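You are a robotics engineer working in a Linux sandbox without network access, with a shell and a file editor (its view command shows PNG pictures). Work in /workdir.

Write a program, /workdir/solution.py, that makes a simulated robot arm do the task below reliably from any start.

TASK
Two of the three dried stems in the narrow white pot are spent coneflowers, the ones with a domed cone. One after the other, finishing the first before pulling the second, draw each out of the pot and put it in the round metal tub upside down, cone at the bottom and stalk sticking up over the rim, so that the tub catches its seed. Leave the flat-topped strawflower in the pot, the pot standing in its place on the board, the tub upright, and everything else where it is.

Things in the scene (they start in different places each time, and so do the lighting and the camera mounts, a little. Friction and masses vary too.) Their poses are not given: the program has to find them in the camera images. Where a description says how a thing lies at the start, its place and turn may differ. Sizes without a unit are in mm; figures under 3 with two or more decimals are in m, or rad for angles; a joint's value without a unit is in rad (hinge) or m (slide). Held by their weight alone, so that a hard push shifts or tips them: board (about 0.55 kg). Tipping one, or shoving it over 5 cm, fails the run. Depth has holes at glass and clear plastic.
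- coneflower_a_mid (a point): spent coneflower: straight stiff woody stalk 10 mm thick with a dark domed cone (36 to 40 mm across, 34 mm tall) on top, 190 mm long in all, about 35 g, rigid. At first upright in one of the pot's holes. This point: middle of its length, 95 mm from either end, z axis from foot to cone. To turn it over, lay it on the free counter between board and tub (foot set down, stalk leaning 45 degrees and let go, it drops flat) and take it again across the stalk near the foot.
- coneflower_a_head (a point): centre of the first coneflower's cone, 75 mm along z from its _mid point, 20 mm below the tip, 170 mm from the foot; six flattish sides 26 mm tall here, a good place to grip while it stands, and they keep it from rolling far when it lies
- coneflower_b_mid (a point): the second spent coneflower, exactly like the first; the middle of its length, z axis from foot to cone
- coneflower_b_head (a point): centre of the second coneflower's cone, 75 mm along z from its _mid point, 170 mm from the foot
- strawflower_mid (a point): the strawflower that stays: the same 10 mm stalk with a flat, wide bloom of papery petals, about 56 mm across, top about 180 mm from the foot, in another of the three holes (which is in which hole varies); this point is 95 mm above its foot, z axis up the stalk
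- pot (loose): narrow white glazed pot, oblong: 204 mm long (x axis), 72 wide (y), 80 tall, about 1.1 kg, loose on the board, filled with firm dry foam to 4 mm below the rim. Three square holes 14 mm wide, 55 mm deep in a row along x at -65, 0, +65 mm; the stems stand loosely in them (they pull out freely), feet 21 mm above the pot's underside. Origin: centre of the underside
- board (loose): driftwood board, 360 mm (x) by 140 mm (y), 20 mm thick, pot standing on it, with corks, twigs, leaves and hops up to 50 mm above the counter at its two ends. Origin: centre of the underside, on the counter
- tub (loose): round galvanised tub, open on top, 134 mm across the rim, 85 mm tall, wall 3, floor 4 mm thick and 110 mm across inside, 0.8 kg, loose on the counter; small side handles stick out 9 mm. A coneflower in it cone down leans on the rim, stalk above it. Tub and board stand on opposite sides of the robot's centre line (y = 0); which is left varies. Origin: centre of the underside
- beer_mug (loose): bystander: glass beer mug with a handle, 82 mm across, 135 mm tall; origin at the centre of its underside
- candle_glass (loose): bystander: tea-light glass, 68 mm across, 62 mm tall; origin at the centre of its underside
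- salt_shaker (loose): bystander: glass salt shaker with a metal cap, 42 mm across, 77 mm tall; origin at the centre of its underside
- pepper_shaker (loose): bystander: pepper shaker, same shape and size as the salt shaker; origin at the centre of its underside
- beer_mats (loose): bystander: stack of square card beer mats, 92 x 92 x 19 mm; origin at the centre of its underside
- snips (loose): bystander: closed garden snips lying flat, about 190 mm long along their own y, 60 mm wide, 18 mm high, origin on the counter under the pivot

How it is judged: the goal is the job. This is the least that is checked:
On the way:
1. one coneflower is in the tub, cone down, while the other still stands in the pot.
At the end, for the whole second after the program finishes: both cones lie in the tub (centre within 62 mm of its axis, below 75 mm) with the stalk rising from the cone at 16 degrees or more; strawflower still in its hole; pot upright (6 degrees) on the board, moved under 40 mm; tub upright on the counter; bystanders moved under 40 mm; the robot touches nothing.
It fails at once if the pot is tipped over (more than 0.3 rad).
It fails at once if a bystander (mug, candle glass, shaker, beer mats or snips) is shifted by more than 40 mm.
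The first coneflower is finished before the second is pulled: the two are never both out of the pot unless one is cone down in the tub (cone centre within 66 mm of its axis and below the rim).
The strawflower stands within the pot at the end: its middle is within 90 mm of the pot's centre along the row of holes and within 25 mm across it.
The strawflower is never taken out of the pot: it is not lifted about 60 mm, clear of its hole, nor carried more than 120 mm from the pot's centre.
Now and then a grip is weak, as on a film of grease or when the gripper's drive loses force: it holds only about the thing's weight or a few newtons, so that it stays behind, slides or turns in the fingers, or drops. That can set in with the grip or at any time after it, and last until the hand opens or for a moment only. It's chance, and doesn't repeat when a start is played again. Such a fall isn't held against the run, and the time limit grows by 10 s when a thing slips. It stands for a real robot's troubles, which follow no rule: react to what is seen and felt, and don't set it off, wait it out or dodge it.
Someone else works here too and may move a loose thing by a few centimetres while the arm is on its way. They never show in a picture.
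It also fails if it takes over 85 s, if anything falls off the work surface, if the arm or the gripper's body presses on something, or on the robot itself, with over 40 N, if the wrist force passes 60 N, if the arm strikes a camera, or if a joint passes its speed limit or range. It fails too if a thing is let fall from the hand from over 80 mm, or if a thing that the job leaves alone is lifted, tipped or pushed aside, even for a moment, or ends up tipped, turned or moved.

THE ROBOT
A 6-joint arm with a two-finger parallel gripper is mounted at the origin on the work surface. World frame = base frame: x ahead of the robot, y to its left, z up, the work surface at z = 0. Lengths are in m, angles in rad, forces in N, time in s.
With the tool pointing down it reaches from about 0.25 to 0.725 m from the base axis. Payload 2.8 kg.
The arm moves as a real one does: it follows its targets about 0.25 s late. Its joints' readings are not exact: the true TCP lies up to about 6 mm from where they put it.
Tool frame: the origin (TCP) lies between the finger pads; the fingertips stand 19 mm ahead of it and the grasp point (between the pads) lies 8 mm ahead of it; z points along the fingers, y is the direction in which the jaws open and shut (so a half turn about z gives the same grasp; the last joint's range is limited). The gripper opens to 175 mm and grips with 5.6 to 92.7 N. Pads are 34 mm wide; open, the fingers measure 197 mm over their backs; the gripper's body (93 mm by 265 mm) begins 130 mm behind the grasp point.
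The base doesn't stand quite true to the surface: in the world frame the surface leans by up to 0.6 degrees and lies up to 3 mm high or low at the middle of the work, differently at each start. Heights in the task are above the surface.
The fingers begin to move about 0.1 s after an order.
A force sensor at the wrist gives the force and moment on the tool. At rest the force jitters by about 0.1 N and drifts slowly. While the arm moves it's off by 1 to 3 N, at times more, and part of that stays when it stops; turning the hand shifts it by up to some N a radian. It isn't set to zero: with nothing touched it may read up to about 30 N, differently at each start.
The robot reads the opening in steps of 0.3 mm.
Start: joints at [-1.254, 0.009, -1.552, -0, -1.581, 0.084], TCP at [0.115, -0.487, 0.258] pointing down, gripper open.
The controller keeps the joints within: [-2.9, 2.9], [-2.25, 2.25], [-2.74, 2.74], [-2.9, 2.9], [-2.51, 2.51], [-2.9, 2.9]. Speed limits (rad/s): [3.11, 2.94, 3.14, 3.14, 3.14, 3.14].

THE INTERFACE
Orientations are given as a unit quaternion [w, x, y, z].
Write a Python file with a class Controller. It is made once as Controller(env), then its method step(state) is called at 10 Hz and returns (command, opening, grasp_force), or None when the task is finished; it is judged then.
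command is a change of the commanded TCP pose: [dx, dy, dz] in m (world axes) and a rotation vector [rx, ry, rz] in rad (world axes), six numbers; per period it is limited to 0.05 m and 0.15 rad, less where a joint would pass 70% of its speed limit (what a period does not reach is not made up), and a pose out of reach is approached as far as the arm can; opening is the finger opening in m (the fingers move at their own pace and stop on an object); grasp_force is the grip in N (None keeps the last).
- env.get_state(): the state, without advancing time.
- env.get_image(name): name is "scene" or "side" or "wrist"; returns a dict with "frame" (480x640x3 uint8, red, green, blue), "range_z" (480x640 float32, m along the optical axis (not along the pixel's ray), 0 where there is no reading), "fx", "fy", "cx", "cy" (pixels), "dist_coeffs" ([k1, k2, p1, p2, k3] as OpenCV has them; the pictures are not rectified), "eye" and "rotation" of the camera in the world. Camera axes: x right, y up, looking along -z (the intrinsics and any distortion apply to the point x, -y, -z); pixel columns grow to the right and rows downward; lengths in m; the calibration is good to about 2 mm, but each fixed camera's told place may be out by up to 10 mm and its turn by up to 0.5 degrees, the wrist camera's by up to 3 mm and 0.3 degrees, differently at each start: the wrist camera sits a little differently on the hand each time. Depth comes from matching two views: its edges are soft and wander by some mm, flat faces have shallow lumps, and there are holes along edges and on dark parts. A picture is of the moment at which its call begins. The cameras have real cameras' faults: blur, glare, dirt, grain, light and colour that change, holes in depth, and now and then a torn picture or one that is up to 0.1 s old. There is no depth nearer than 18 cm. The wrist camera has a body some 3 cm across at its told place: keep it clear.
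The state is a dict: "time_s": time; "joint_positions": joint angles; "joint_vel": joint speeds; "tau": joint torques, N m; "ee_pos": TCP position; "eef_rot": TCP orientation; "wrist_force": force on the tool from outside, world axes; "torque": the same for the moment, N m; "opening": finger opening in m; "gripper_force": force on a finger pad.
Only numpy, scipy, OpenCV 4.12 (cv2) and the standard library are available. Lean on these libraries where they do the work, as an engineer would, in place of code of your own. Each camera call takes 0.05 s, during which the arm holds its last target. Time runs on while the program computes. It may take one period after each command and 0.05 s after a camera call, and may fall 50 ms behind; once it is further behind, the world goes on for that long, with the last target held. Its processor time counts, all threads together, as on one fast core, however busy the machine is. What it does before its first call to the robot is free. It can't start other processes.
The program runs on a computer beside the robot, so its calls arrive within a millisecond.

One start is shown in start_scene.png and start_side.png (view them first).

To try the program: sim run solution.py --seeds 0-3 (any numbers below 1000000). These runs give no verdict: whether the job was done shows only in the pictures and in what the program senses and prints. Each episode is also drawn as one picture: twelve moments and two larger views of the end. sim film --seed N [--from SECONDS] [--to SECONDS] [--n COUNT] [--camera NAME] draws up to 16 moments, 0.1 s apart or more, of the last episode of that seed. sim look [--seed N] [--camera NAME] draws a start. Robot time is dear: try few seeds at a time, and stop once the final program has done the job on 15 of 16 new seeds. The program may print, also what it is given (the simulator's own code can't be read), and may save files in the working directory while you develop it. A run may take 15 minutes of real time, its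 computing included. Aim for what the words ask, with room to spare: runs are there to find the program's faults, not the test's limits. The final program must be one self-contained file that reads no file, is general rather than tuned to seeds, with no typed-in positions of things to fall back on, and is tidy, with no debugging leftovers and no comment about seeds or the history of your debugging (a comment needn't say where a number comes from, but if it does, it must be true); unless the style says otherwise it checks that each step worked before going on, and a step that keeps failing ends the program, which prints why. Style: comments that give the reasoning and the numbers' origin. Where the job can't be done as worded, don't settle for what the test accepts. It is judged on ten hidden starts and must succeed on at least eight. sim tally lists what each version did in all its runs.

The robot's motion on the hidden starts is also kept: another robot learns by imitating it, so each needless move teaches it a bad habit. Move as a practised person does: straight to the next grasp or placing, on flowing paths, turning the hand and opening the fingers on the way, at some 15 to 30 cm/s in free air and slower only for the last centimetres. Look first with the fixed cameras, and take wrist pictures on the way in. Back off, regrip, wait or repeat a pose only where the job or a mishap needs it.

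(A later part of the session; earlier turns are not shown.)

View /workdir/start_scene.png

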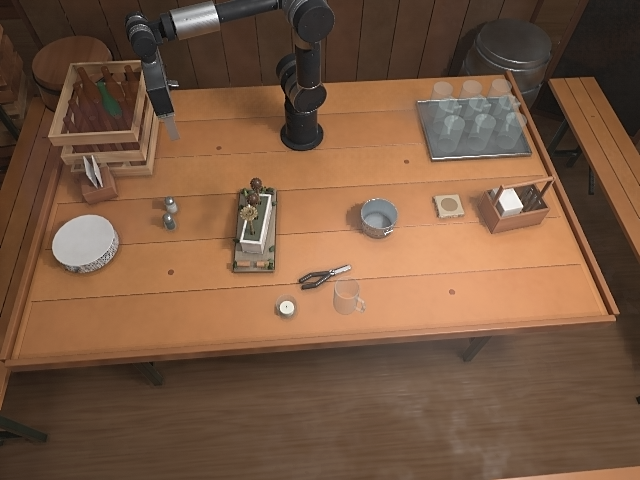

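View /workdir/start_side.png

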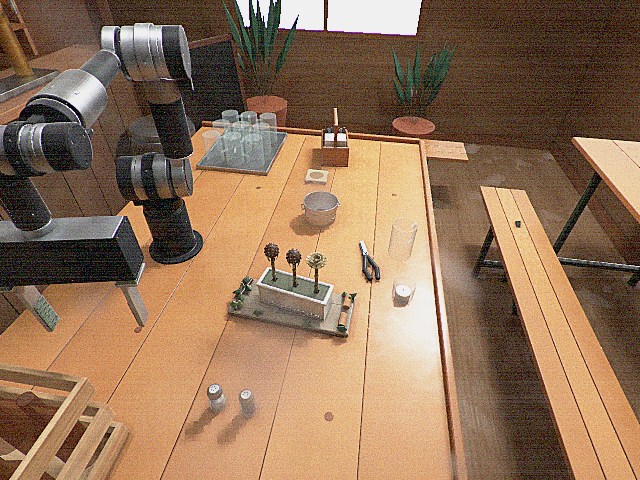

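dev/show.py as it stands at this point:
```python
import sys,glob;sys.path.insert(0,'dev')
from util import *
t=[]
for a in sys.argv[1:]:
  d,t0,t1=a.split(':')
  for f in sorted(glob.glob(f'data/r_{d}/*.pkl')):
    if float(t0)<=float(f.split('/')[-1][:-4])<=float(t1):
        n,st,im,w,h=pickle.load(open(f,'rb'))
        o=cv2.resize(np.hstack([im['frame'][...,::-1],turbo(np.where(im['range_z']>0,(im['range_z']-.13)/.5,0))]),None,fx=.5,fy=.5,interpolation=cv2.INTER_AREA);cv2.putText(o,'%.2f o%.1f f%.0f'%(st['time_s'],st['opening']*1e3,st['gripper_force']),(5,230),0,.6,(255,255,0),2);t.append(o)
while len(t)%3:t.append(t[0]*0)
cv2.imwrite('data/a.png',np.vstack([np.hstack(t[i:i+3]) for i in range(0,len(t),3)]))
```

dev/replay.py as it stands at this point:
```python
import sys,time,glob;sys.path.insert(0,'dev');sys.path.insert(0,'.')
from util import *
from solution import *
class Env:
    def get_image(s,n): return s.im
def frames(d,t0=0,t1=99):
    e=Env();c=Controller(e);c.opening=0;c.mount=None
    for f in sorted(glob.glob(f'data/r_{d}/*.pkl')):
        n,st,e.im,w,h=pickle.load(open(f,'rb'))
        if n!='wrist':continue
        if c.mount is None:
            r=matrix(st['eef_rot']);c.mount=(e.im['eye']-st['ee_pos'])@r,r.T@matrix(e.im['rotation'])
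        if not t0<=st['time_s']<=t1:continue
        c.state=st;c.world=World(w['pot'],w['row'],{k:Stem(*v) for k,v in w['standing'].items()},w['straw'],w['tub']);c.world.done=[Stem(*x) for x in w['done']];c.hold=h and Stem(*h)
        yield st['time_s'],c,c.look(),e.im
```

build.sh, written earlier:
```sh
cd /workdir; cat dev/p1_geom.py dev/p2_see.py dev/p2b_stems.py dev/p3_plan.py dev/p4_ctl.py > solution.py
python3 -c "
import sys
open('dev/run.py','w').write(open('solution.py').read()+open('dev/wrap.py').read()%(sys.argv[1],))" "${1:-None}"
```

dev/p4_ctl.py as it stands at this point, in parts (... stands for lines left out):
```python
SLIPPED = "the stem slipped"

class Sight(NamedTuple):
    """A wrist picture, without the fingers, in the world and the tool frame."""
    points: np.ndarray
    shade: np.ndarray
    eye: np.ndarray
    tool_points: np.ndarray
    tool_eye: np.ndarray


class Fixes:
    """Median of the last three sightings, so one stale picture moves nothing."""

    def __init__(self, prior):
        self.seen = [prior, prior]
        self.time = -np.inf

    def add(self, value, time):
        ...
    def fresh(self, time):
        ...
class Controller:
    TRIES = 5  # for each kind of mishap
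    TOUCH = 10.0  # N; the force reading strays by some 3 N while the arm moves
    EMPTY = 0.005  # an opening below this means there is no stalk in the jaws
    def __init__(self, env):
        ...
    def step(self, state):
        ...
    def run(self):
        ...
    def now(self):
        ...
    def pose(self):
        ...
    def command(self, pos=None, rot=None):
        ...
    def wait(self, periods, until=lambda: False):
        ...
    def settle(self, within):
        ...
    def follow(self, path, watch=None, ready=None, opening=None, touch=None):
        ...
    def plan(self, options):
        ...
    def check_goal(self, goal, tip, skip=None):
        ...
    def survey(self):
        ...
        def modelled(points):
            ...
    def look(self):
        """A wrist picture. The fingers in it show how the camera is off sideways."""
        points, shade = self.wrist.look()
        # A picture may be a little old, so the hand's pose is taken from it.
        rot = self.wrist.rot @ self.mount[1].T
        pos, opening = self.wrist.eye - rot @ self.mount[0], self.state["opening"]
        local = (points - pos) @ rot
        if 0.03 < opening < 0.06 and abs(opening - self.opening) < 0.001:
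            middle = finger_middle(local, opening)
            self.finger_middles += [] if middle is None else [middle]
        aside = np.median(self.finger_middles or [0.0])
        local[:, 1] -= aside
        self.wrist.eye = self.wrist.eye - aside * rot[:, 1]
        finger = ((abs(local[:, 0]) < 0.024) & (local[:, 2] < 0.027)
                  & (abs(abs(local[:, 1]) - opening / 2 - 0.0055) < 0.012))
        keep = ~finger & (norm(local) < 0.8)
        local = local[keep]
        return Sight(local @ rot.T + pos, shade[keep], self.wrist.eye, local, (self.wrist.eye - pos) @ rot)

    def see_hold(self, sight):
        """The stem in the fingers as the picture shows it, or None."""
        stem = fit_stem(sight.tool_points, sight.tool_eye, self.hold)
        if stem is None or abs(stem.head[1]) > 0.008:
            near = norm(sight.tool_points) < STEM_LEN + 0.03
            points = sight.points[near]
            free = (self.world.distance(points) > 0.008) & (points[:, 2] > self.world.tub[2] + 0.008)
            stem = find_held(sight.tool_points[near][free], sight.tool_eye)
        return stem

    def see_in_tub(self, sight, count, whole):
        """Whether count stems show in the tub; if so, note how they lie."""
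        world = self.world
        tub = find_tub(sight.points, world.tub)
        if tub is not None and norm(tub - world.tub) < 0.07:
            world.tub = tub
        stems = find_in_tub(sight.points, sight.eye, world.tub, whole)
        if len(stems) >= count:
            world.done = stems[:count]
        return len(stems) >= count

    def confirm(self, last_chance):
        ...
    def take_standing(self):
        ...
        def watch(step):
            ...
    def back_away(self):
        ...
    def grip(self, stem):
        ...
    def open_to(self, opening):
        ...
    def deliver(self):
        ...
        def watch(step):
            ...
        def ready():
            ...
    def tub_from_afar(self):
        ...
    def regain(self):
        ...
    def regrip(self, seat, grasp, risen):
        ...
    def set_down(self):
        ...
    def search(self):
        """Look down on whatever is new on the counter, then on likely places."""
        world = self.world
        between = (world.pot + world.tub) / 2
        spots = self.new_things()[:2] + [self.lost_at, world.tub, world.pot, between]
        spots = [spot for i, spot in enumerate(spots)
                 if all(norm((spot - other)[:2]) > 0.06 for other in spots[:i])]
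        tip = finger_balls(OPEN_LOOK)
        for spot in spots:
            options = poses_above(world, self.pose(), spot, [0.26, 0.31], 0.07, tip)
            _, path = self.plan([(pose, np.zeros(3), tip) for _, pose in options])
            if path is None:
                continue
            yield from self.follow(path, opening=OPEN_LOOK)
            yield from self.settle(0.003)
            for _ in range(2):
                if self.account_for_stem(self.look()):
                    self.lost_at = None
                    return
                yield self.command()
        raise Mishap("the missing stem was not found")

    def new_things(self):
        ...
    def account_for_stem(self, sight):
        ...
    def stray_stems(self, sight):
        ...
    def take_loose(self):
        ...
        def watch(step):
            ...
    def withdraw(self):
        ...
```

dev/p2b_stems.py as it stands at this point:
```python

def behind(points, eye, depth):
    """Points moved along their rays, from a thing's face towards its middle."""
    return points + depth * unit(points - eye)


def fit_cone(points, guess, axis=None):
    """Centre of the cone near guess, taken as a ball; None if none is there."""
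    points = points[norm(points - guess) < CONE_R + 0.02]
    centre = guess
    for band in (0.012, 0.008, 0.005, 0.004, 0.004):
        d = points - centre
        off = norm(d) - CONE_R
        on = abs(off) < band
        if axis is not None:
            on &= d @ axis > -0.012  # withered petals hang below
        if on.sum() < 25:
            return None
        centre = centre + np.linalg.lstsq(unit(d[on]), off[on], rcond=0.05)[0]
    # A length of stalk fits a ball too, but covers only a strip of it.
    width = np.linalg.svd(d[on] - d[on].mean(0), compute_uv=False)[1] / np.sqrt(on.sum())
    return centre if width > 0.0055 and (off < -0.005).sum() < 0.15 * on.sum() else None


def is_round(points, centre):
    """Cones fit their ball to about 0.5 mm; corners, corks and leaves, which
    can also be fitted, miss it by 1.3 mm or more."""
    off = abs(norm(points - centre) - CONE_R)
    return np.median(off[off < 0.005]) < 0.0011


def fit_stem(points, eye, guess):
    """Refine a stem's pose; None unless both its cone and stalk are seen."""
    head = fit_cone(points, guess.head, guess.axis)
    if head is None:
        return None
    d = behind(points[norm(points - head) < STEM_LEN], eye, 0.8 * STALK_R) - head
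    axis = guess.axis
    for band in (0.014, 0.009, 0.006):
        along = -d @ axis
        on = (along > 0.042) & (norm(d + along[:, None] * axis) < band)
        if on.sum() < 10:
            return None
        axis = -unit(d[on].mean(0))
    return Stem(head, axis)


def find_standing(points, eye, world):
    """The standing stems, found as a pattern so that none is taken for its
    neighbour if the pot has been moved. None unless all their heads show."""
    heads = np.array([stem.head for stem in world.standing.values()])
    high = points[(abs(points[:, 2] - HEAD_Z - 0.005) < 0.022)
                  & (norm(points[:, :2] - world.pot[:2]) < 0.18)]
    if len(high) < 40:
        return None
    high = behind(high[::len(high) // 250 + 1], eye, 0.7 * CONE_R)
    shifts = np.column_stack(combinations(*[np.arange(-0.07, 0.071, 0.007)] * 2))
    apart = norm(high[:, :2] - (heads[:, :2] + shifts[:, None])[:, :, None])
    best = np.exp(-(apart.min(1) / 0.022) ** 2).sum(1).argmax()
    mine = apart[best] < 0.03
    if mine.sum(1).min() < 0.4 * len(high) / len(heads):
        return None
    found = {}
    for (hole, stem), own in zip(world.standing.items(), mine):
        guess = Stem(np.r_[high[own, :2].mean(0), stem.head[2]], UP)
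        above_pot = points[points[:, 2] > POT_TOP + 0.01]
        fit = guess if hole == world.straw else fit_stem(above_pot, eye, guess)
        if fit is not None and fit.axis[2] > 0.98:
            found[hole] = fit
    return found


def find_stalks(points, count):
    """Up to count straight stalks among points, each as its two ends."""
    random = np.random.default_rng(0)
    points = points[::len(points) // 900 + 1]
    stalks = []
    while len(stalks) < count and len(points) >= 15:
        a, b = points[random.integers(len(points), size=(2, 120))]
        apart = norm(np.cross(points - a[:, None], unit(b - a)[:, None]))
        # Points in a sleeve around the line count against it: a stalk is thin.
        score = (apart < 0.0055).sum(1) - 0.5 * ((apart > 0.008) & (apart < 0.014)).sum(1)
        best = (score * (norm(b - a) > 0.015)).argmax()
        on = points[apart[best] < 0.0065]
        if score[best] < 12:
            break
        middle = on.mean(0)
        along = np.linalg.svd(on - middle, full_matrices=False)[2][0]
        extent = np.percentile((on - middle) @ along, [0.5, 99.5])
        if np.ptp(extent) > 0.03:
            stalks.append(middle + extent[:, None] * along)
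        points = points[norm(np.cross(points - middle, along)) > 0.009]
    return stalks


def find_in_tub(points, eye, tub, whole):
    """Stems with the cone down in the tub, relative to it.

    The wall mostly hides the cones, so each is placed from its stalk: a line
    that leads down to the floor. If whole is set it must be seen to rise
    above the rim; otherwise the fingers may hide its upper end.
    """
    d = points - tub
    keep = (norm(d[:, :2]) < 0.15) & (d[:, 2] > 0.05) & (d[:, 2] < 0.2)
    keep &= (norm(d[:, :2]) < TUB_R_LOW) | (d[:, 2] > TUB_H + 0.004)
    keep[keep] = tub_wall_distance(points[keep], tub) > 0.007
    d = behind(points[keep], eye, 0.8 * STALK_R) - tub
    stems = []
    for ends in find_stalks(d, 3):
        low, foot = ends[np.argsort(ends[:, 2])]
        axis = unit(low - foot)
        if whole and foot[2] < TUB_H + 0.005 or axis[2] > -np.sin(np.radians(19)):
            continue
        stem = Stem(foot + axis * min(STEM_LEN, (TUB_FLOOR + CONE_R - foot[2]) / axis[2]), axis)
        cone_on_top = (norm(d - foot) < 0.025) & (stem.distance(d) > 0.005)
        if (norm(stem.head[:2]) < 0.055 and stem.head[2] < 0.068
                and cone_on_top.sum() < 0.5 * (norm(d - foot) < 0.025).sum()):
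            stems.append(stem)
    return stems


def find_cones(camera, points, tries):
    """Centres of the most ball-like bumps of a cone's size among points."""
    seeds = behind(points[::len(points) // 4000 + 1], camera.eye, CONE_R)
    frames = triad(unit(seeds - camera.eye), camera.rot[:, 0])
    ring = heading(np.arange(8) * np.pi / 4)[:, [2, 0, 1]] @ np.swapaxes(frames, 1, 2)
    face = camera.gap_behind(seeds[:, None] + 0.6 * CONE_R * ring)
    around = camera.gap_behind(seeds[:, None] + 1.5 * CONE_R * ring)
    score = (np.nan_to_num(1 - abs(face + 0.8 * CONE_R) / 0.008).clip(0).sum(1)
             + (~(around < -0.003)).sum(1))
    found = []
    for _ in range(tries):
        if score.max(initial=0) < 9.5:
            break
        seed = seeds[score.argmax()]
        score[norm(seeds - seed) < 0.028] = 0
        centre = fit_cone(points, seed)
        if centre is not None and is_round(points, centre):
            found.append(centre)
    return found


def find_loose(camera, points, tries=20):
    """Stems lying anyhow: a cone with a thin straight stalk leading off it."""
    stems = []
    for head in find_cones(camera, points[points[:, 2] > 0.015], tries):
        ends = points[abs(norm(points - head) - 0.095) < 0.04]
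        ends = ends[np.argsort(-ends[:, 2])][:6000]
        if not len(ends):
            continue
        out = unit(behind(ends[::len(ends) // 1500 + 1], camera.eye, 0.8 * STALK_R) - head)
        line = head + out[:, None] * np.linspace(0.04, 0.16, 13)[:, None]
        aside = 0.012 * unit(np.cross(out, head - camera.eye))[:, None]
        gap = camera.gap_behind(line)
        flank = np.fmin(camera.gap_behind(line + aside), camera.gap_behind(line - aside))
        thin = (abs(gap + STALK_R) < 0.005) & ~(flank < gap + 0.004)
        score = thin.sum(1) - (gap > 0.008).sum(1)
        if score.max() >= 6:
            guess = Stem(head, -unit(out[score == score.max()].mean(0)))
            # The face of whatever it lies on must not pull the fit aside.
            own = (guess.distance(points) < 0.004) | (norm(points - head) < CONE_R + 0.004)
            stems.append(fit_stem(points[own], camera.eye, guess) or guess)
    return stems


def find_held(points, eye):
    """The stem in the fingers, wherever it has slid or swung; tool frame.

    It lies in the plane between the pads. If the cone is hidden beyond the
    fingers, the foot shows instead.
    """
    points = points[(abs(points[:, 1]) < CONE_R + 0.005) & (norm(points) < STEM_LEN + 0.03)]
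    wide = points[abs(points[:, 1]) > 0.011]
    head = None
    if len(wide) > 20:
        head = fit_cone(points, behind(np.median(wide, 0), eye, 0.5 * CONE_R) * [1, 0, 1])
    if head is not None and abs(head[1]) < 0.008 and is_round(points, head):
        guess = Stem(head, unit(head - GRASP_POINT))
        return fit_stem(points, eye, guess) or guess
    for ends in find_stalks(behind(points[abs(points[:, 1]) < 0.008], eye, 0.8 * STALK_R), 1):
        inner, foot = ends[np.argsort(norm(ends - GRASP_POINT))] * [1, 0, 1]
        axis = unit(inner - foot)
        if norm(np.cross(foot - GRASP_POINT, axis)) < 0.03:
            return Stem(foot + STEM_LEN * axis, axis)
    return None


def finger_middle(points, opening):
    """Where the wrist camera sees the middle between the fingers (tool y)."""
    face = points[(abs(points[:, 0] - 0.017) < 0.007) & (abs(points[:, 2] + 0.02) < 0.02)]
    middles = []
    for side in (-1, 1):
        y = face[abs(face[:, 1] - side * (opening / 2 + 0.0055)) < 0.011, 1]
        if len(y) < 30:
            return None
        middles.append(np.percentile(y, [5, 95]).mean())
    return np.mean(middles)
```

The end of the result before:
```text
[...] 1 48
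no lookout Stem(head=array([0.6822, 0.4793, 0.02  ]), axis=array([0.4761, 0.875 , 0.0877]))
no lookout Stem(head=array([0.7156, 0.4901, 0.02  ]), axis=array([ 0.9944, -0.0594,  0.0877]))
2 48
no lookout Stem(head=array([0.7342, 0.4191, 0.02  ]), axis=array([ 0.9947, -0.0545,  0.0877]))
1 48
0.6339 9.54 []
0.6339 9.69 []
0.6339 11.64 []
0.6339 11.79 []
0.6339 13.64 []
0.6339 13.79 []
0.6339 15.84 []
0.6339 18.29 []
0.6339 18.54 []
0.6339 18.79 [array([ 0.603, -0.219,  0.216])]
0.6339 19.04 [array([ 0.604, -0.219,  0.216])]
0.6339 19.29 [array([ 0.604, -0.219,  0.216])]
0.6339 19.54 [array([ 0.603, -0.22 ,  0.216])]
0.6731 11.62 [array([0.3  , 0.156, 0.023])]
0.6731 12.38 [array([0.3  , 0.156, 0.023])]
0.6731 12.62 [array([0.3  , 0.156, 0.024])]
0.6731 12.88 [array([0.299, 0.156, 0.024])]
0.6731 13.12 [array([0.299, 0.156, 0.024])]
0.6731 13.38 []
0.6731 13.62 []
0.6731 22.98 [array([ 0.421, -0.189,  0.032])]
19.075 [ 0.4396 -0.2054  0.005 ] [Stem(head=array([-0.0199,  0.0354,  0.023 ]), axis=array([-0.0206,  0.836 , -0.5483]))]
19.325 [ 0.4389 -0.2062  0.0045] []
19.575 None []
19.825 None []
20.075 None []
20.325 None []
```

```bash
cd /workdir; python3 - <<'E'
s=open('dev/p4_ctl.py').read()
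s=s.replace("""            options = poses_above(world, self.pose(), spot, [0.26, 0.31], 0.07, tip)
""","""            spot = spot * min(1, 0.68 / norm(spot[:2]))  # further out is seen from there
            options = poses_above(world, self.pose(), spot, [0.26, 0.31], 0.07, tip)
""")
open('dev/p4_ctl.py','w').write(s)
E
cat > dev/f.sh <<'E'
bash dev/build.sh "$2"; echo "FAULT $2"; sim run dev/run.py --seeds $1 | grep -v -E "drawn|^[0-9]+ run|printed"
E
bash dev/f.sh 7 "[(1,17,20,0.025)]"; bash dev/f.sh 10 "[(1,8,99,0.01),(2,24,27,0.025)]"; bash dev/f.sh 11 "[(1,14,17,0.0103),(2,7,10,0.025)]"
```

```text
FAULT [(1,17,20,0.025)]
seed 7: ran (28.07 s, 0.32 s of it while the program computed)
  peaks (forces smoothed over 0.04 s; joint_speed as a share of its limit): {'wrist_N': 3.81, 'joint_speed': 0.48}
    /workdir/data/r_0.6339
      0.0-3.8 take_standing n 31 to [ 0.534 -0.219  0.133] az 58 pitch 20 aim [ 3. -6.  2.] short 0.000
      regain None hanging False
    7.1 s: the stem slipped
      new [array([0.4 , 0.29, 0.03]), array([0.4 , 0.27, 0.03])]
      7.2-9.5 move n 22 to [0.413 0.222 0.26 ] az -39 pitch 90 aim [0. 0. 0.] short 0.000
      account 9.84 True (array([0.413, 0.28 , 0.029]), array([ 0.85, -0.51,  0.1 ]))
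      9.8-13.0 take_loose n 26 to [0.364 0.31  0.037] az 149 pitch 81 aim [0. 0. 0.] short 0.000
      13.4-16.4 deliver n 25 to [0.525 0.342 0.087] az 80 pitch 35 aim [ 2. -4.  5.] short 0.000
      16.8-20.5 take_standing n 32 to [ 0.603 -0.21   0.131] az -72 pitch 10 aim [ 3.  8. -1.] short 0.000
      20.9-25.1 deliver n 35 to [0.564 0.356 0.107] az 90 pitch 32 aim [ 1. -0.  1.] short 0.000
      25.5-26.6 move n 11 to [0.564 0.293 0.191] az 90 pitch 32 aim [0. 0. 0.] short 0.000
    Both coneflowers are in the tub, cone down.
      done [(array([ 0.026, -0.024,  0.023]), 39), (array([-0.023, -0.023,  0.023]), 38)] votes [-0.6 -0.  12.5] aside -0.0008
FAULT [(1,8,99,0.01),(2,24,27,0.025)]
seed 10: ran (41.34 s, 0.64 s of it while the program computed)
  peaks (forces smoothed over 0.04 s; joint_speed as a share of its limit): {'wrist_N': 4.08, 'joint_speed': 0.44}
    /workdir/data/r_0.6627
      0.0-4.7 take_standing n 39 to [0.574 0.225 0.131] az 81 pitch 10 aim [  6. -13.   2.] short 0.000
      7.1-9.1 move n 20 to [ 0.584 -0.075  0.2  ] az 177 pitch 90 aim [0. 0. 0.] short 0.000
      9.1-10.5 move n 14 to [ 0.584 -0.075  0.036] az 177 pitch 90 aim [0. 0. 0.] short 0.000
      regain None hanging False
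    11.1 s: the stem slipped
      new [array([0.54, 0.14, 0.03])]
      11.2-13.3 move n 20 to [0.49  0.097 0.26 ] az 50 pitch 90 aim [0. 0. 0.] short 0.000
      account 13.53 True (array([0.535, 0.133, 0.024]), array([-0.11,  0.99,  0.1 ]))
      13.5-15.8 take_loose n 18 to [0.542 0.072 0.03 ] az 97 pitch 84 aim [ 0. -1.  0.] short 0.000
      17.2-19.2 move n 20 to [ 0.584 -0.075  0.2  ] az 177 pitch 90 aim [0. 0. 0.] short 0.000
      19.2-20.6 move n 14 to [ 0.584 -0.075  0.036] az 178 pitch 90 aim [0. 0. 0.] short 0.000
      regain None hanging False
    21.2 s: the stem slipped
      new [array([ 0.62, -0.  ,  0.02])]
      21.3-23.1 move n 17 to [ 0.557 -0.026  0.26 ] az -178 pitch 90 aim [0. 0. 0.] short 0.000
      account 23.34 True (array([ 0.607, -0.026,  0.023]), array([0.97, 0.21, 0.1 ]))
      23.3-25.6 take_loose n 17 to [ 0.551 -0.038  0.031] az -168 pitch 81 aim [0. 0. 0.] short 0.000
      26.0-29.3 deliver n 27 to [ 0.577 -0.4    0.082] az -100 pitch 35 aim [  4. -12.   5.] short 0.000
      29.7-33.5 take_standing n 33 to [0.635 0.216 0.131] az 61 pitch 10 aim [ 0. -0.  0.] short 0.000
      33.9-38.4 deliver n 37 to [ 0.608 -0.425  0.101] az -110 pitch 32 aim [1. 1. 1.] short 0.000
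      38.8-39.9 move n 11 to [ 0.629 -0.366  0.185] az -110 pitch 32 aim [0. 0. 0.] short 0.000
    Both coneflowers are in the tub, cone down.
      done [(array([-0.015,  0.03 ,  0.023]), 37), (array([0.03 , 0.01 , 0.023]), 41)] votes [15.  -0.4 -0.5] aside -0.0021
FAULT [(1,14,17,0.0103),(2,7,10,0.025)]
seed 11: ran (33.69 s, 0.59 s of it while the program computed)
  peaks (forces smoothed over 0.04 s; joint_speed as a share of its limit): {'wrist_N': 4.38, 'joint_speed': 0.41}
    /workdir/data/r_0.6610
      0.0-4.4 take_standing n 36 to [0.54  0.15  0.125] az 79 pitch 10 aim [ 1.  2. -4.] short 0.000
      regain None hanging False
    7.4 s: the stem slipped
      new [array([ 0.24, -0.42,  0.03]), array([ 0.25, -0.41,  0.03]), array([ 0.37, -0.21,  0.03]), array([0.31, 0.24, 0.04])]
      7.5-10.1 move n 25 to [ 0.19  -0.461  0.26 ] az 54 pitch 90 aim [0. 0. 0.] short 0.000
      account 10.33 True (array([ 0.247, -0.409,  0.021]), array([0.99, 0.04, 0.1 ]))
      10.3-12.6 take_loose n 17 to [ 0.185 -0.411  0.027] az 2 pitch 84 aim [-1.  0.  0.] short 0.000
      regain None hanging False
    14.6 s: the stem slipped
      new [array([ 0.25, -0.45,  0.03]), array([ 0.26, -0.44,  0.03])]
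      14.7-16.1 move n 13 to [ 0.184 -0.424  0.26 ] az 118 pitch 90 aim [0. 0. 0.] short 0.000
      account 16.31 True (array([ 0.253, -0.439,  0.022]), array([ 0.99, -0.04,  0.1 ]))
      16.3-18.5 take_loose n 17 to [ 0.196 -0.434  0.029] az -131 pitch 75 aim [ 1.  0. -0.] short 0.000
      18.9-22.1 deliver n 26 to [ 0.392 -0.345  0.081] az -100 pitch 35 aim [6. 8. 3.] short 0.000
      22.5-26.2 take_standing n 32 to [0.476 0.161 0.125] az 79 pitch 10 aim [ 0. -1. -0.] short 0.000
      26.6-30.7 deliver n 34 to [ 0.422 -0.371  0.1  ] az -110 pitch 32 aim [ 1. -1.  1.] short 0.000
      31.1-32.2 move n 11 to [ 0.444 -0.312  0.184] az -110 pitch 32 aim [0. 0. 0.] short 0.000
    Both coneflowers are in the tub, cone down.
      done [(array([-0.018,  0.032,  0.023]), 37), (array([0.025, 0.017, 0.023]), 38)] votes [17.  -1.6 -1.2] aside 0.0009
```

```bash
cd /workdir; python3 dev/show.py 0.6627:5.5:7.2 0.6627:15.8:17.3; cat > dev/t_h.py <<'E'
import sys;sys.path.insert(0,'dev')
from replay import *
for t,c,s,im in frames(sys.argv[1],float(sys.argv[2]),float(sys.argv[3])):
    if c.hold is not None: print(t,c.hold,fit_stem(s.tool_points,s.tool_eye,c.hold),c.see_hold(s))
E
python3 dev/t_h.py 0.6627 5.5 7.2;python3 dev/t_h.py 0.6627 15.8 17.3
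```

View /workdir/data/a.png

```text
5.5833 Stem(head=array([ 0.0816, -0.0003, -0.0053]), axis=array([ 0.9841,  0.0033, -0.1778])) Stem(head=array([ 0.0816, -0.0025, -0.0054]), axis=array([ 0.9842, -0.0051, -0.177 ])) Stem(head=array([ 0.0816, -0.0025, -0.0054]), axis=array([ 0.9842, -0.0051, -0.177 ]))
5.8333 Stem(head=array([ 0.0816, -0.0005, -0.0054]), axis=array([ 0.9842, -0.0046, -0.1771])) Stem(head=array([ 0.0815, -0.0025, -0.0054]), axis=array([ 0.9842, -0.0052, -0.1768])) Stem(head=array([ 0.0815, -0.0025, -0.0054]), axis=array([ 0.9842, -0.0052, -0.1768]))
6.0833 Stem(head=array([ 0.0815, -0.0004, -0.0054]), axis=array([ 0.9842, -0.0052, -0.1769])) Stem(head=array([ 0.0816, -0.0026, -0.0054]), axis=array([ 0.9845, -0.0024, -0.1753])) Stem(head=array([ 0.0816, -0.0026, -0.0054]), axis=array([ 0.9845, -0.0024, -0.1753]))
6.3333 Stem(head=array([ 0.0816, -0.0005, -0.0054]), axis=array([ 0.9845, -0.0023, -0.1754])) None Stem(head=array([ 0.0458, -0.0023,  0.0134]), axis=array([ 0.992 , -0.0505,  0.1159]))
6.6833 Stem(head=array([ 0.0816, -0.0005, -0.0054]), axis=array([ 0.9845, -0.0023, -0.1754])) None None
6.8333 Stem(head=array([ 0.0816, -0.0005, -0.0054]), axis=array([ 0.9845, -0.0023, -0.1754])) None None
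6.9833 Stem(head=array([ 0.0816, -0.0005, -0.0054]), axis=array([ 0.9845, -0.0023, -0.1754])) None None
16.4417 Stem(head=array([0.06  , 0.    , 0.0119]), axis=array([ 1.    , -0.    , -0.0016])) None None
16.7917 Stem(head=array([0.06  , 0.    , 0.0119]), axis=array([ 1.    , -0.    , -0.0016])) None Stem(head=array([-0.0932,  0.    , -0.0095]), axis=array([-0.9973, -0.    , -0.0731]))
16.9417 Stem(head=array([-0.0441,  0.    ,  0.027 ]), axis=array([-0.9996,  0.    , -0.027 ])) None Stem(head=array([-0.0906,  0.    , -0.0123]), axis=array([-0.9951, -0.    , -0.0987]))
17.0917 Stem(head=array([-0.0441,  0.    ,  0.027 ]), axis=array([-0.9996,  0.    , -0.027 ])) None Stem(head=array([-0.0947,  0.    ,  0.0034]), axis=array([-0.9999,  0.    ,  0.0109]))
```

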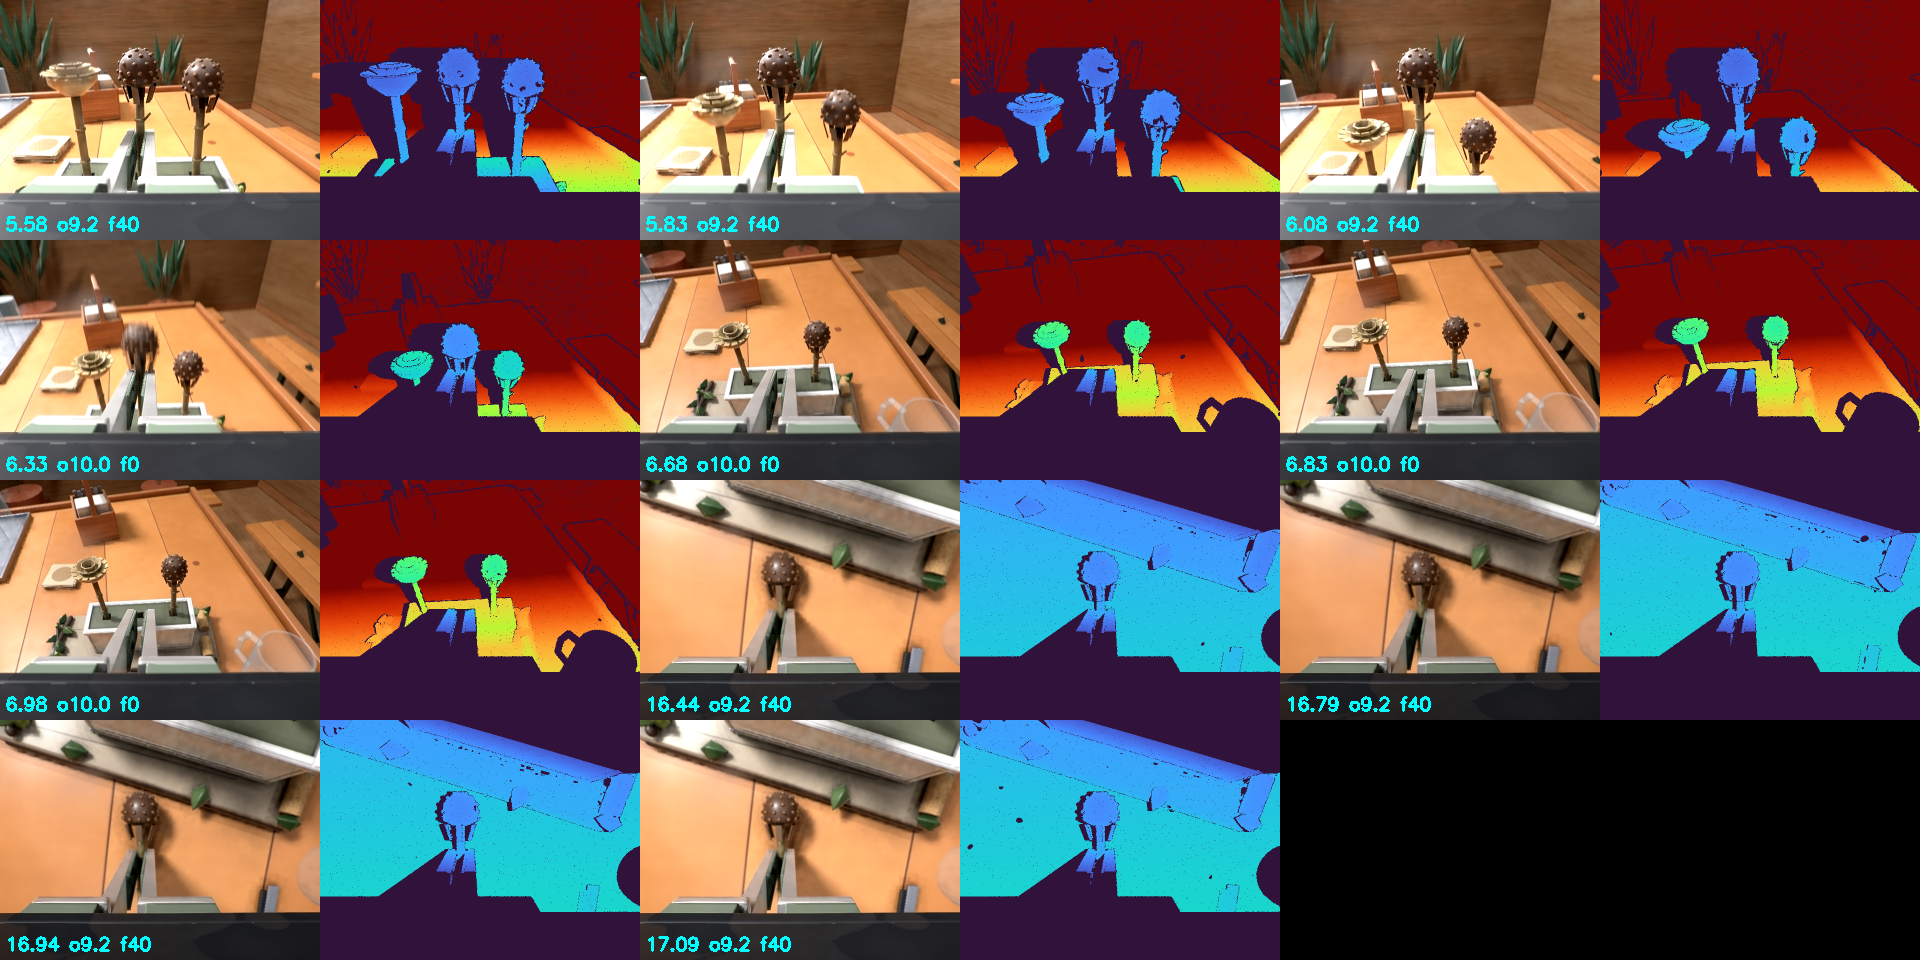

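```bash
cd /workdir; python3 - <<'E'
def rep(a,b):
    global s
    assert s.count(a)>=1,a
    s=s.replace(a,b)
s=open('dev/p2b_stems.py').read()
a=s.index('def find_held');b=s.index('def finger_middle')
s=s[:a]+'''def held_by_cone(points, eye, head):
    """The stem in the fingers, given its cone (tool frame), if that fits."""
    if head is None or abs(head[1]) > 0.008 or not is_round(points, head):
        return None
    guess = Stem(head, unit(head - GRASP_POINT))
    stem = fit_stem(points, eye, guess)
    return stem if stem is not None and stem.distance(GRASP_POINT) < 0.02 else guess


def held_by_foot(points, eye):
    """The stem in the fingers when the cone is hidden beyond them (tool frame)."""
    for ends in find_stalks(behind(points, eye, 0.8 * STALK_R), 2):
        inner, foot = ends[np.argsort(norm(ends - GRASP_POINT))] * [1, 0, 1]
        stem = Stem(foot + STEM_LEN * unit(inner - foot), unit(inner - foot))
        if abs(ends[:, 1]).max() < 0.005 and stem.distance(GRASP_POINT) < 0.02:
            return stem
    return None


'''+s[b:]
open('dev/p2b_stems.py','w').write(s)
s=open('dev/p4_ctl.py').read()
a=s.index('    def see_hold');b=s.index('    def see_in_tub')
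s=s[:a]+'''    def see_hold(self, sight):
        """The stem in the fingers as the picture shows it, or None.

        If it is not where it was, it has slid or swung in the plane between
        the pads, and its cone or else its foot is sought in that plane.
        """
        points, eye = sight.tool_points, sight.tool_eye
        stem = held_by_cone(points, eye, fit_cone(points, self.hold.head, self.hold.axis))
        if stem is not None:
            return stem
        near = (abs(points[:, 1]) < CONE_R + 0.005) & (norm(points) < STEM_LEN + 0.03)
        near[near] = self.world.distance(sight.points[near]) > 0.006
        for head in find_cones(self.wrist, sight.points[near], 4):
            stem = stem or held_by_cone(points, eye, (head - sight.pos) @ sight.rot)
        return stem or held_by_foot(points[near], eye)

'''+s[b:]
rep("    tool_eye: np.ndarray\n","    tool_eye: np.ndarray\n    pos: np.ndarray  # of the tool\n    rot: np.ndarray\n")
rep("        return Sight(local @ rot.T + pos, shade[keep], self.wrist.eye, local, (self.wrist.eye - pos) @ rot)",
"        return Sight(local @ rot.T + pos, shade[keep], self.wrist.eye,\n                     local, (self.wrist.eye - pos) @ rot, pos, rot)")
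open('dev/p4_ctl.py','w').write(s)
E
bash dev/build.sh; cat > dev/t_h.py <<'E'
import sys;sys.path.insert(0,'dev')
from replay import *
for d in sys.argv[1:]:
  n=0
  for t,c,s,im in frames(d):
    if c.hold is not None:
        h=c.see_hold(s);n+=1;on=abs(norm(s.tool_points-c.hold.head)-CONE_R)
        if h is None or norm(h.head-c.hold.head)>.003:print(d,t,c.hold.head,h,np.median(on[on<.005]) if (on<.005).any() else None)
  print(d,n)
E
python3 dev/t_h.py $(ls data | grep r_ | cut -c3-); bash dev/f.sh 12 "[(1,12,99,0.00997),(2,4,99,0.00997)]"
```

```text
0.6339 4.4417 [ 0.0781  0.     -0.0203] Stem(head=array([ 0.0756,  0.0078, -0.0242]), axis=array([ 0.9411,  0.0354, -0.3364])) 0.0025105818302143083
0.6339 4.6917 [ 0.0783 -0.0005 -0.0194] Stem(head=array([ 0.0756,  0.0078, -0.0242]), axis=array([ 0.9415,  0.0347, -0.3351])) 0.0025876114921819064
0.6339 4.9417 [ 0.0782 -0.0004 -0.0194] Stem(head=array([ 0.0756,  0.0079, -0.0243]), axis=array([ 0.9393,  0.0419, -0.3406])) 0.0026424077949074014
0.6339 5.1917 [ 0.0782 -0.0004 -0.0194] Stem(head=array([ 0.0756,  0.0078, -0.0242]), axis=array([ 0.9407,  0.0385, -0.3372])) 0.0026121461322873244
0.6339 5.4417 [ 0.0783 -0.0004 -0.0194] Stem(head=array([ 0.0755,  0.0077, -0.0243]), axis=array([ 0.9395,  0.037 , -0.3404])) 0.0025744610579283202
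0.6339 5.6917 [ 0.0781 -0.0006 -0.0195] Stem(head=array([ 0.0756,  0.0078, -0.0242]), axis=array([ 0.942 ,  0.0369, -0.3336])) 0.0025733990286203115
0.6339 5.9417 [ 0.0783 -0.0005 -0.0193] Stem(head=array([ 0.0755,  0.0078, -0.0242]), axis=array([ 0.9398,  0.0391, -0.3395])) 0.002535141874848757
0.6339 6.1917 [ 0.0782 -0.0004 -0.0194] Stem(head=array([ 0.0756,  0.0079, -0.0242]), axis=array([ 0.941 ,  0.0364, -0.3365])) 0.0025533670199877553
0.6339 6.4417 [ 0.0783 -0.0004 -0.0194] None 0.002858268701384753
0.6339 6.7917 [ 0.0783 -0.0004 -0.0194] None None
0.6339 13.5667 [ 0.058   0.     -0.0015] Stem(head=array([ 0.0548,  0.0072, -0.0039]), axis=array([ 0.9693,  0.1282, -0.2099])) 0.0027779908508227327
0.6339 13.8167 [ 0.0571 -0.0005  0.0007] Stem(head=array([ 0.0546,  0.0072, -0.0042]), axis=array([ 0.968 ,  0.1277, -0.2158])) 0.002612502895673559
0.6339 14.0667 [ 0.057  -0.0005  0.0006] Stem(head=array([ 0.0546,  0.0071, -0.0042]), axis=array([ 0.9679,  0.1268, -0.2169])) 0.0026892611070106036
0.6339 14.3167 [ 0.0569 -0.0006  0.0005] Stem(head=array([ 0.0546,  0.0072, -0.0042]), axis=array([ 0.9679,  0.1274, -0.2167])) 0.0027259509009242757
0.6339 14.5667 [ 0.057  -0.0006  0.0005] Stem(head=array([ 0.0547,  0.0072, -0.0042]), axis=array([ 0.968 ,  0.1276, -0.2159])) 0.002714416584123063
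0.6339 14.8167 [ 0.0571 -0.0005  0.0006] Stem(head=array([ 0.0546,  0.0072, -0.0042]), axis=array([ 0.9679,  0.1278, -0.2163])) 0.0027299902129635165
0.6339 15.0667 [ 0.057  -0.0005  0.0006] Stem(head=array([ 0.0546,  0.0071, -0.0042]), axis=array([ 0.9682,  0.1252, -0.2165])) 0.0027093417612842376
0.6339 15.3167 [ 0.0569 -0.0007  0.0005] Stem(head=array([ 0.0546,  0.0072, -0.0042]), axis=array([ 0.968 ,  0.1281, -0.2158])) 0.0026999597057215732
0.6339 15.5667 [ 0.057  -0.0005  0.0006] Stem(head=array([ 0.0547,  0.0071, -0.0042]), axis=array([ 0.9682,  0.1264, -0.2159])) 0.002685369911051231
0.6339 15.8167 [ 0.057  -0.0006  0.0006] Stem(head=array([ 0.0547,  0.0071, -0.0042]), axis=array([ 0.9683,  0.1265, -0.2152])) 0.0026664399550197435
0.6339 21.0667 [ 0.0817  0.     -0.006 ] None 0.002664525356352398
0.6339 21.3167 [ 0.0823 -0.0005 -0.0052] None 0.00272401862487482
0.6339 21.5667 [ 0.0824 -0.0007 -0.005 ] None 0.002629059484728342
0.6339 21.8167 [ 0.0823 -0.0005 -0.0052] Stem(head=array([-0.0722,  0.    ,  0.0154]), axis=array([-0.9741, -0.    ,  0.2261])) 0.0027082810953391687
0.6339 22.0667 [ 0.0823 -0.0006 -0.0051] None 0.00266839107291854
0.6339 22.3167 [ 0.0825 -0.0005 -0.0051] None 0.0026906003429982683
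0.6339 22.5667 [ 0.0824 -0.0005 -0.0051] Stem(head=array([-0.0712,  0.    , -0.0032]), axis=array([-0.9942, -0.    ,  0.1072])) 0.002786233871596419
0.6339 22.8167 [ 0.0824 -0.0006 -0.0051] None 0.0027670198345988474
0.6339 23.0667 [ 0.0823 -0.0005 -0.005 ] None 0.002749968005847694
0.6339 23.3167 [ 0.0825 -0.0005 -0.0051] None 0.0027507019417531836
0.6339 23.5667 [ 0.0825 -0.0005 -0.005 ] None 0.002923745882501501
0.6339 23.8167 [ 0.0825 -0.0005 -0.005 ] None 0.0026558542373250928
0.6339 24.0667 [ 0.0824 -0.0005 -0.005 ] None 0.0027529931304018512
0.6339 24.3167 [ 0.0825 -0.0005 -0.005 ] Stem(head=array([-0.0737,  0.    ,  0.0133]), axis=array([-0.9791,  0.    ,  0.2034])) 0.002661245668267519
0.6339 24.5667 [ 0.0826 -0.0005 -0.005 ] None 0.0028800888553234937
0.6339 35
0.6438 7.275 [ 0.0808 -0.0003 -0.0128] Stem(head=array([ 0.0818,  0.0008, -0.0083]), axis=array([ 0.9776,  0.0079, -0.2102])) 0.0026500985997995555
0.6438 7.525 [ 0.0818 -0.0003 -0.0082] Stem(head=array([ 0.0828,  0.0008, -0.0016]), axis=array([ 0.9913,  0.0073, -0.1315])) 0.002676056580906888
0.6438 7.875 [ 0.0818 -0.0003 -0.0082] Stem(head=array([ 0.0829,  0.0009, -0.0016]), axis=array([ 0.991 ,  0.0105, -0.1332])) 0.002797733592393256
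0.6438 34
0.6610 6.7833 [ 0.0822 -0.0001 -0.005 ] Stem(head=array([0.0144, 0.0032, 0.1067]), axis=array([0.1999, 0.0115, 0.9797])) None
0.6610 13.9083 [ 0.0592 -0.0003  0.0138] Stem(head=array([0.0551, 0.0027, 0.0538]), axis=array([0.7684, 0.0371, 0.6389])) 0.004161224899350488
0.6610 14.2583 [ 0.0592 -0.0003  0.0138] None None
0.6610 39
0.6627 6.3333 [ 0.0816 -0.0005 -0.0054] Stem(head=array([ 0.0458, -0.0023,  0.0134]), axis=array([ 0.992 , -0.0505,  0.1159])) 0.003152001051683652
0.6627 6.6833 [ 0.0816 -0.0005 -0.0054] None None
0.6627 6.8333 [ 0.0816 -0.0005 -0.0054] None None
0.6627 6.9833 [ 0.0816 -0.0005 -0.0054] None None
0.6627 16.7917 [0.06   0.     0.0119] Stem(head=array([ 0.059 , -0.0023,  0.0137]), axis=array([ 0.9947, -0.0389,  0.0953])) 0.0016833482228001198
0.6627 16.9417 [-0.0441  0.      0.027 ] Stem(head=array([ 0.0586, -0.0024,  0.0134]), axis=array([ 0.9949, -0.0401,  0.0922])) 0.002427945713090421
0.6627 17.0917 [-0.0441  0.      0.027 ] Stem(head=array([ 0.0588, -0.0023,  0.0136]), axis=array([ 0.9947, -0.0396,  0.095 ])) 0.002430040940283153
0.6627 39
0.6731 5.3667 [ 0.0811 -0.0009 -0.0051] Stem(head=array([ 0.0702, -0.0006, -0.0036]), axis=array([ 0.9834,  0.011 , -0.1812])) 0.002399707551290757
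0.6731 5.7167 [ 0.0811 -0.0009 -0.0051] Stem(head=array([ 0.0419, -0.0017,  0.0013]), axis=array([ 0.9867, -0.0403, -0.1575])) 0.002613418352017661
0.6731 9.5167 [ 0.0808  0.     -0.0052] Stem(head=array([0.0598, 0.0058, 0.0277]), axis=array([0.9458, 0.0915, 0.3115])) 0.00340192714960073
0.6731 9.8667 [ 0.0808  0.     -0.0052] None None
0.6731 38
FAULT [(1,12,99,0.00997),(2,4,99,0.00997)]
seed 12: stopped at 11.27 s: the force at the wrist passed 60 N (11.27 s, 0.27 s of it while the program computed)
  peaks (forces smoothed over 0.04 s; joint_speed as a share of its limit): {'wrist_N': 62.07, 'joint_speed': 0.4}
    /workdir/data/r_0.6569
      0.0-4.1 take_standing n 31 to [ 0.5   -0.238  0.137] az -106 pitch 20 aim [8. 4. 6.] short 0.000
      regain (array([ 0.025, -0.002,  0.12 ]), array([ 0.25, -0.01,  0.97])) hanging False
    7.0 s: the stem slipped
      8.4-10.0 move n 16 to [0.493 0.067 0.2  ] az -168 pitch 90 aim [0. 0. 0.] short 0.000
```

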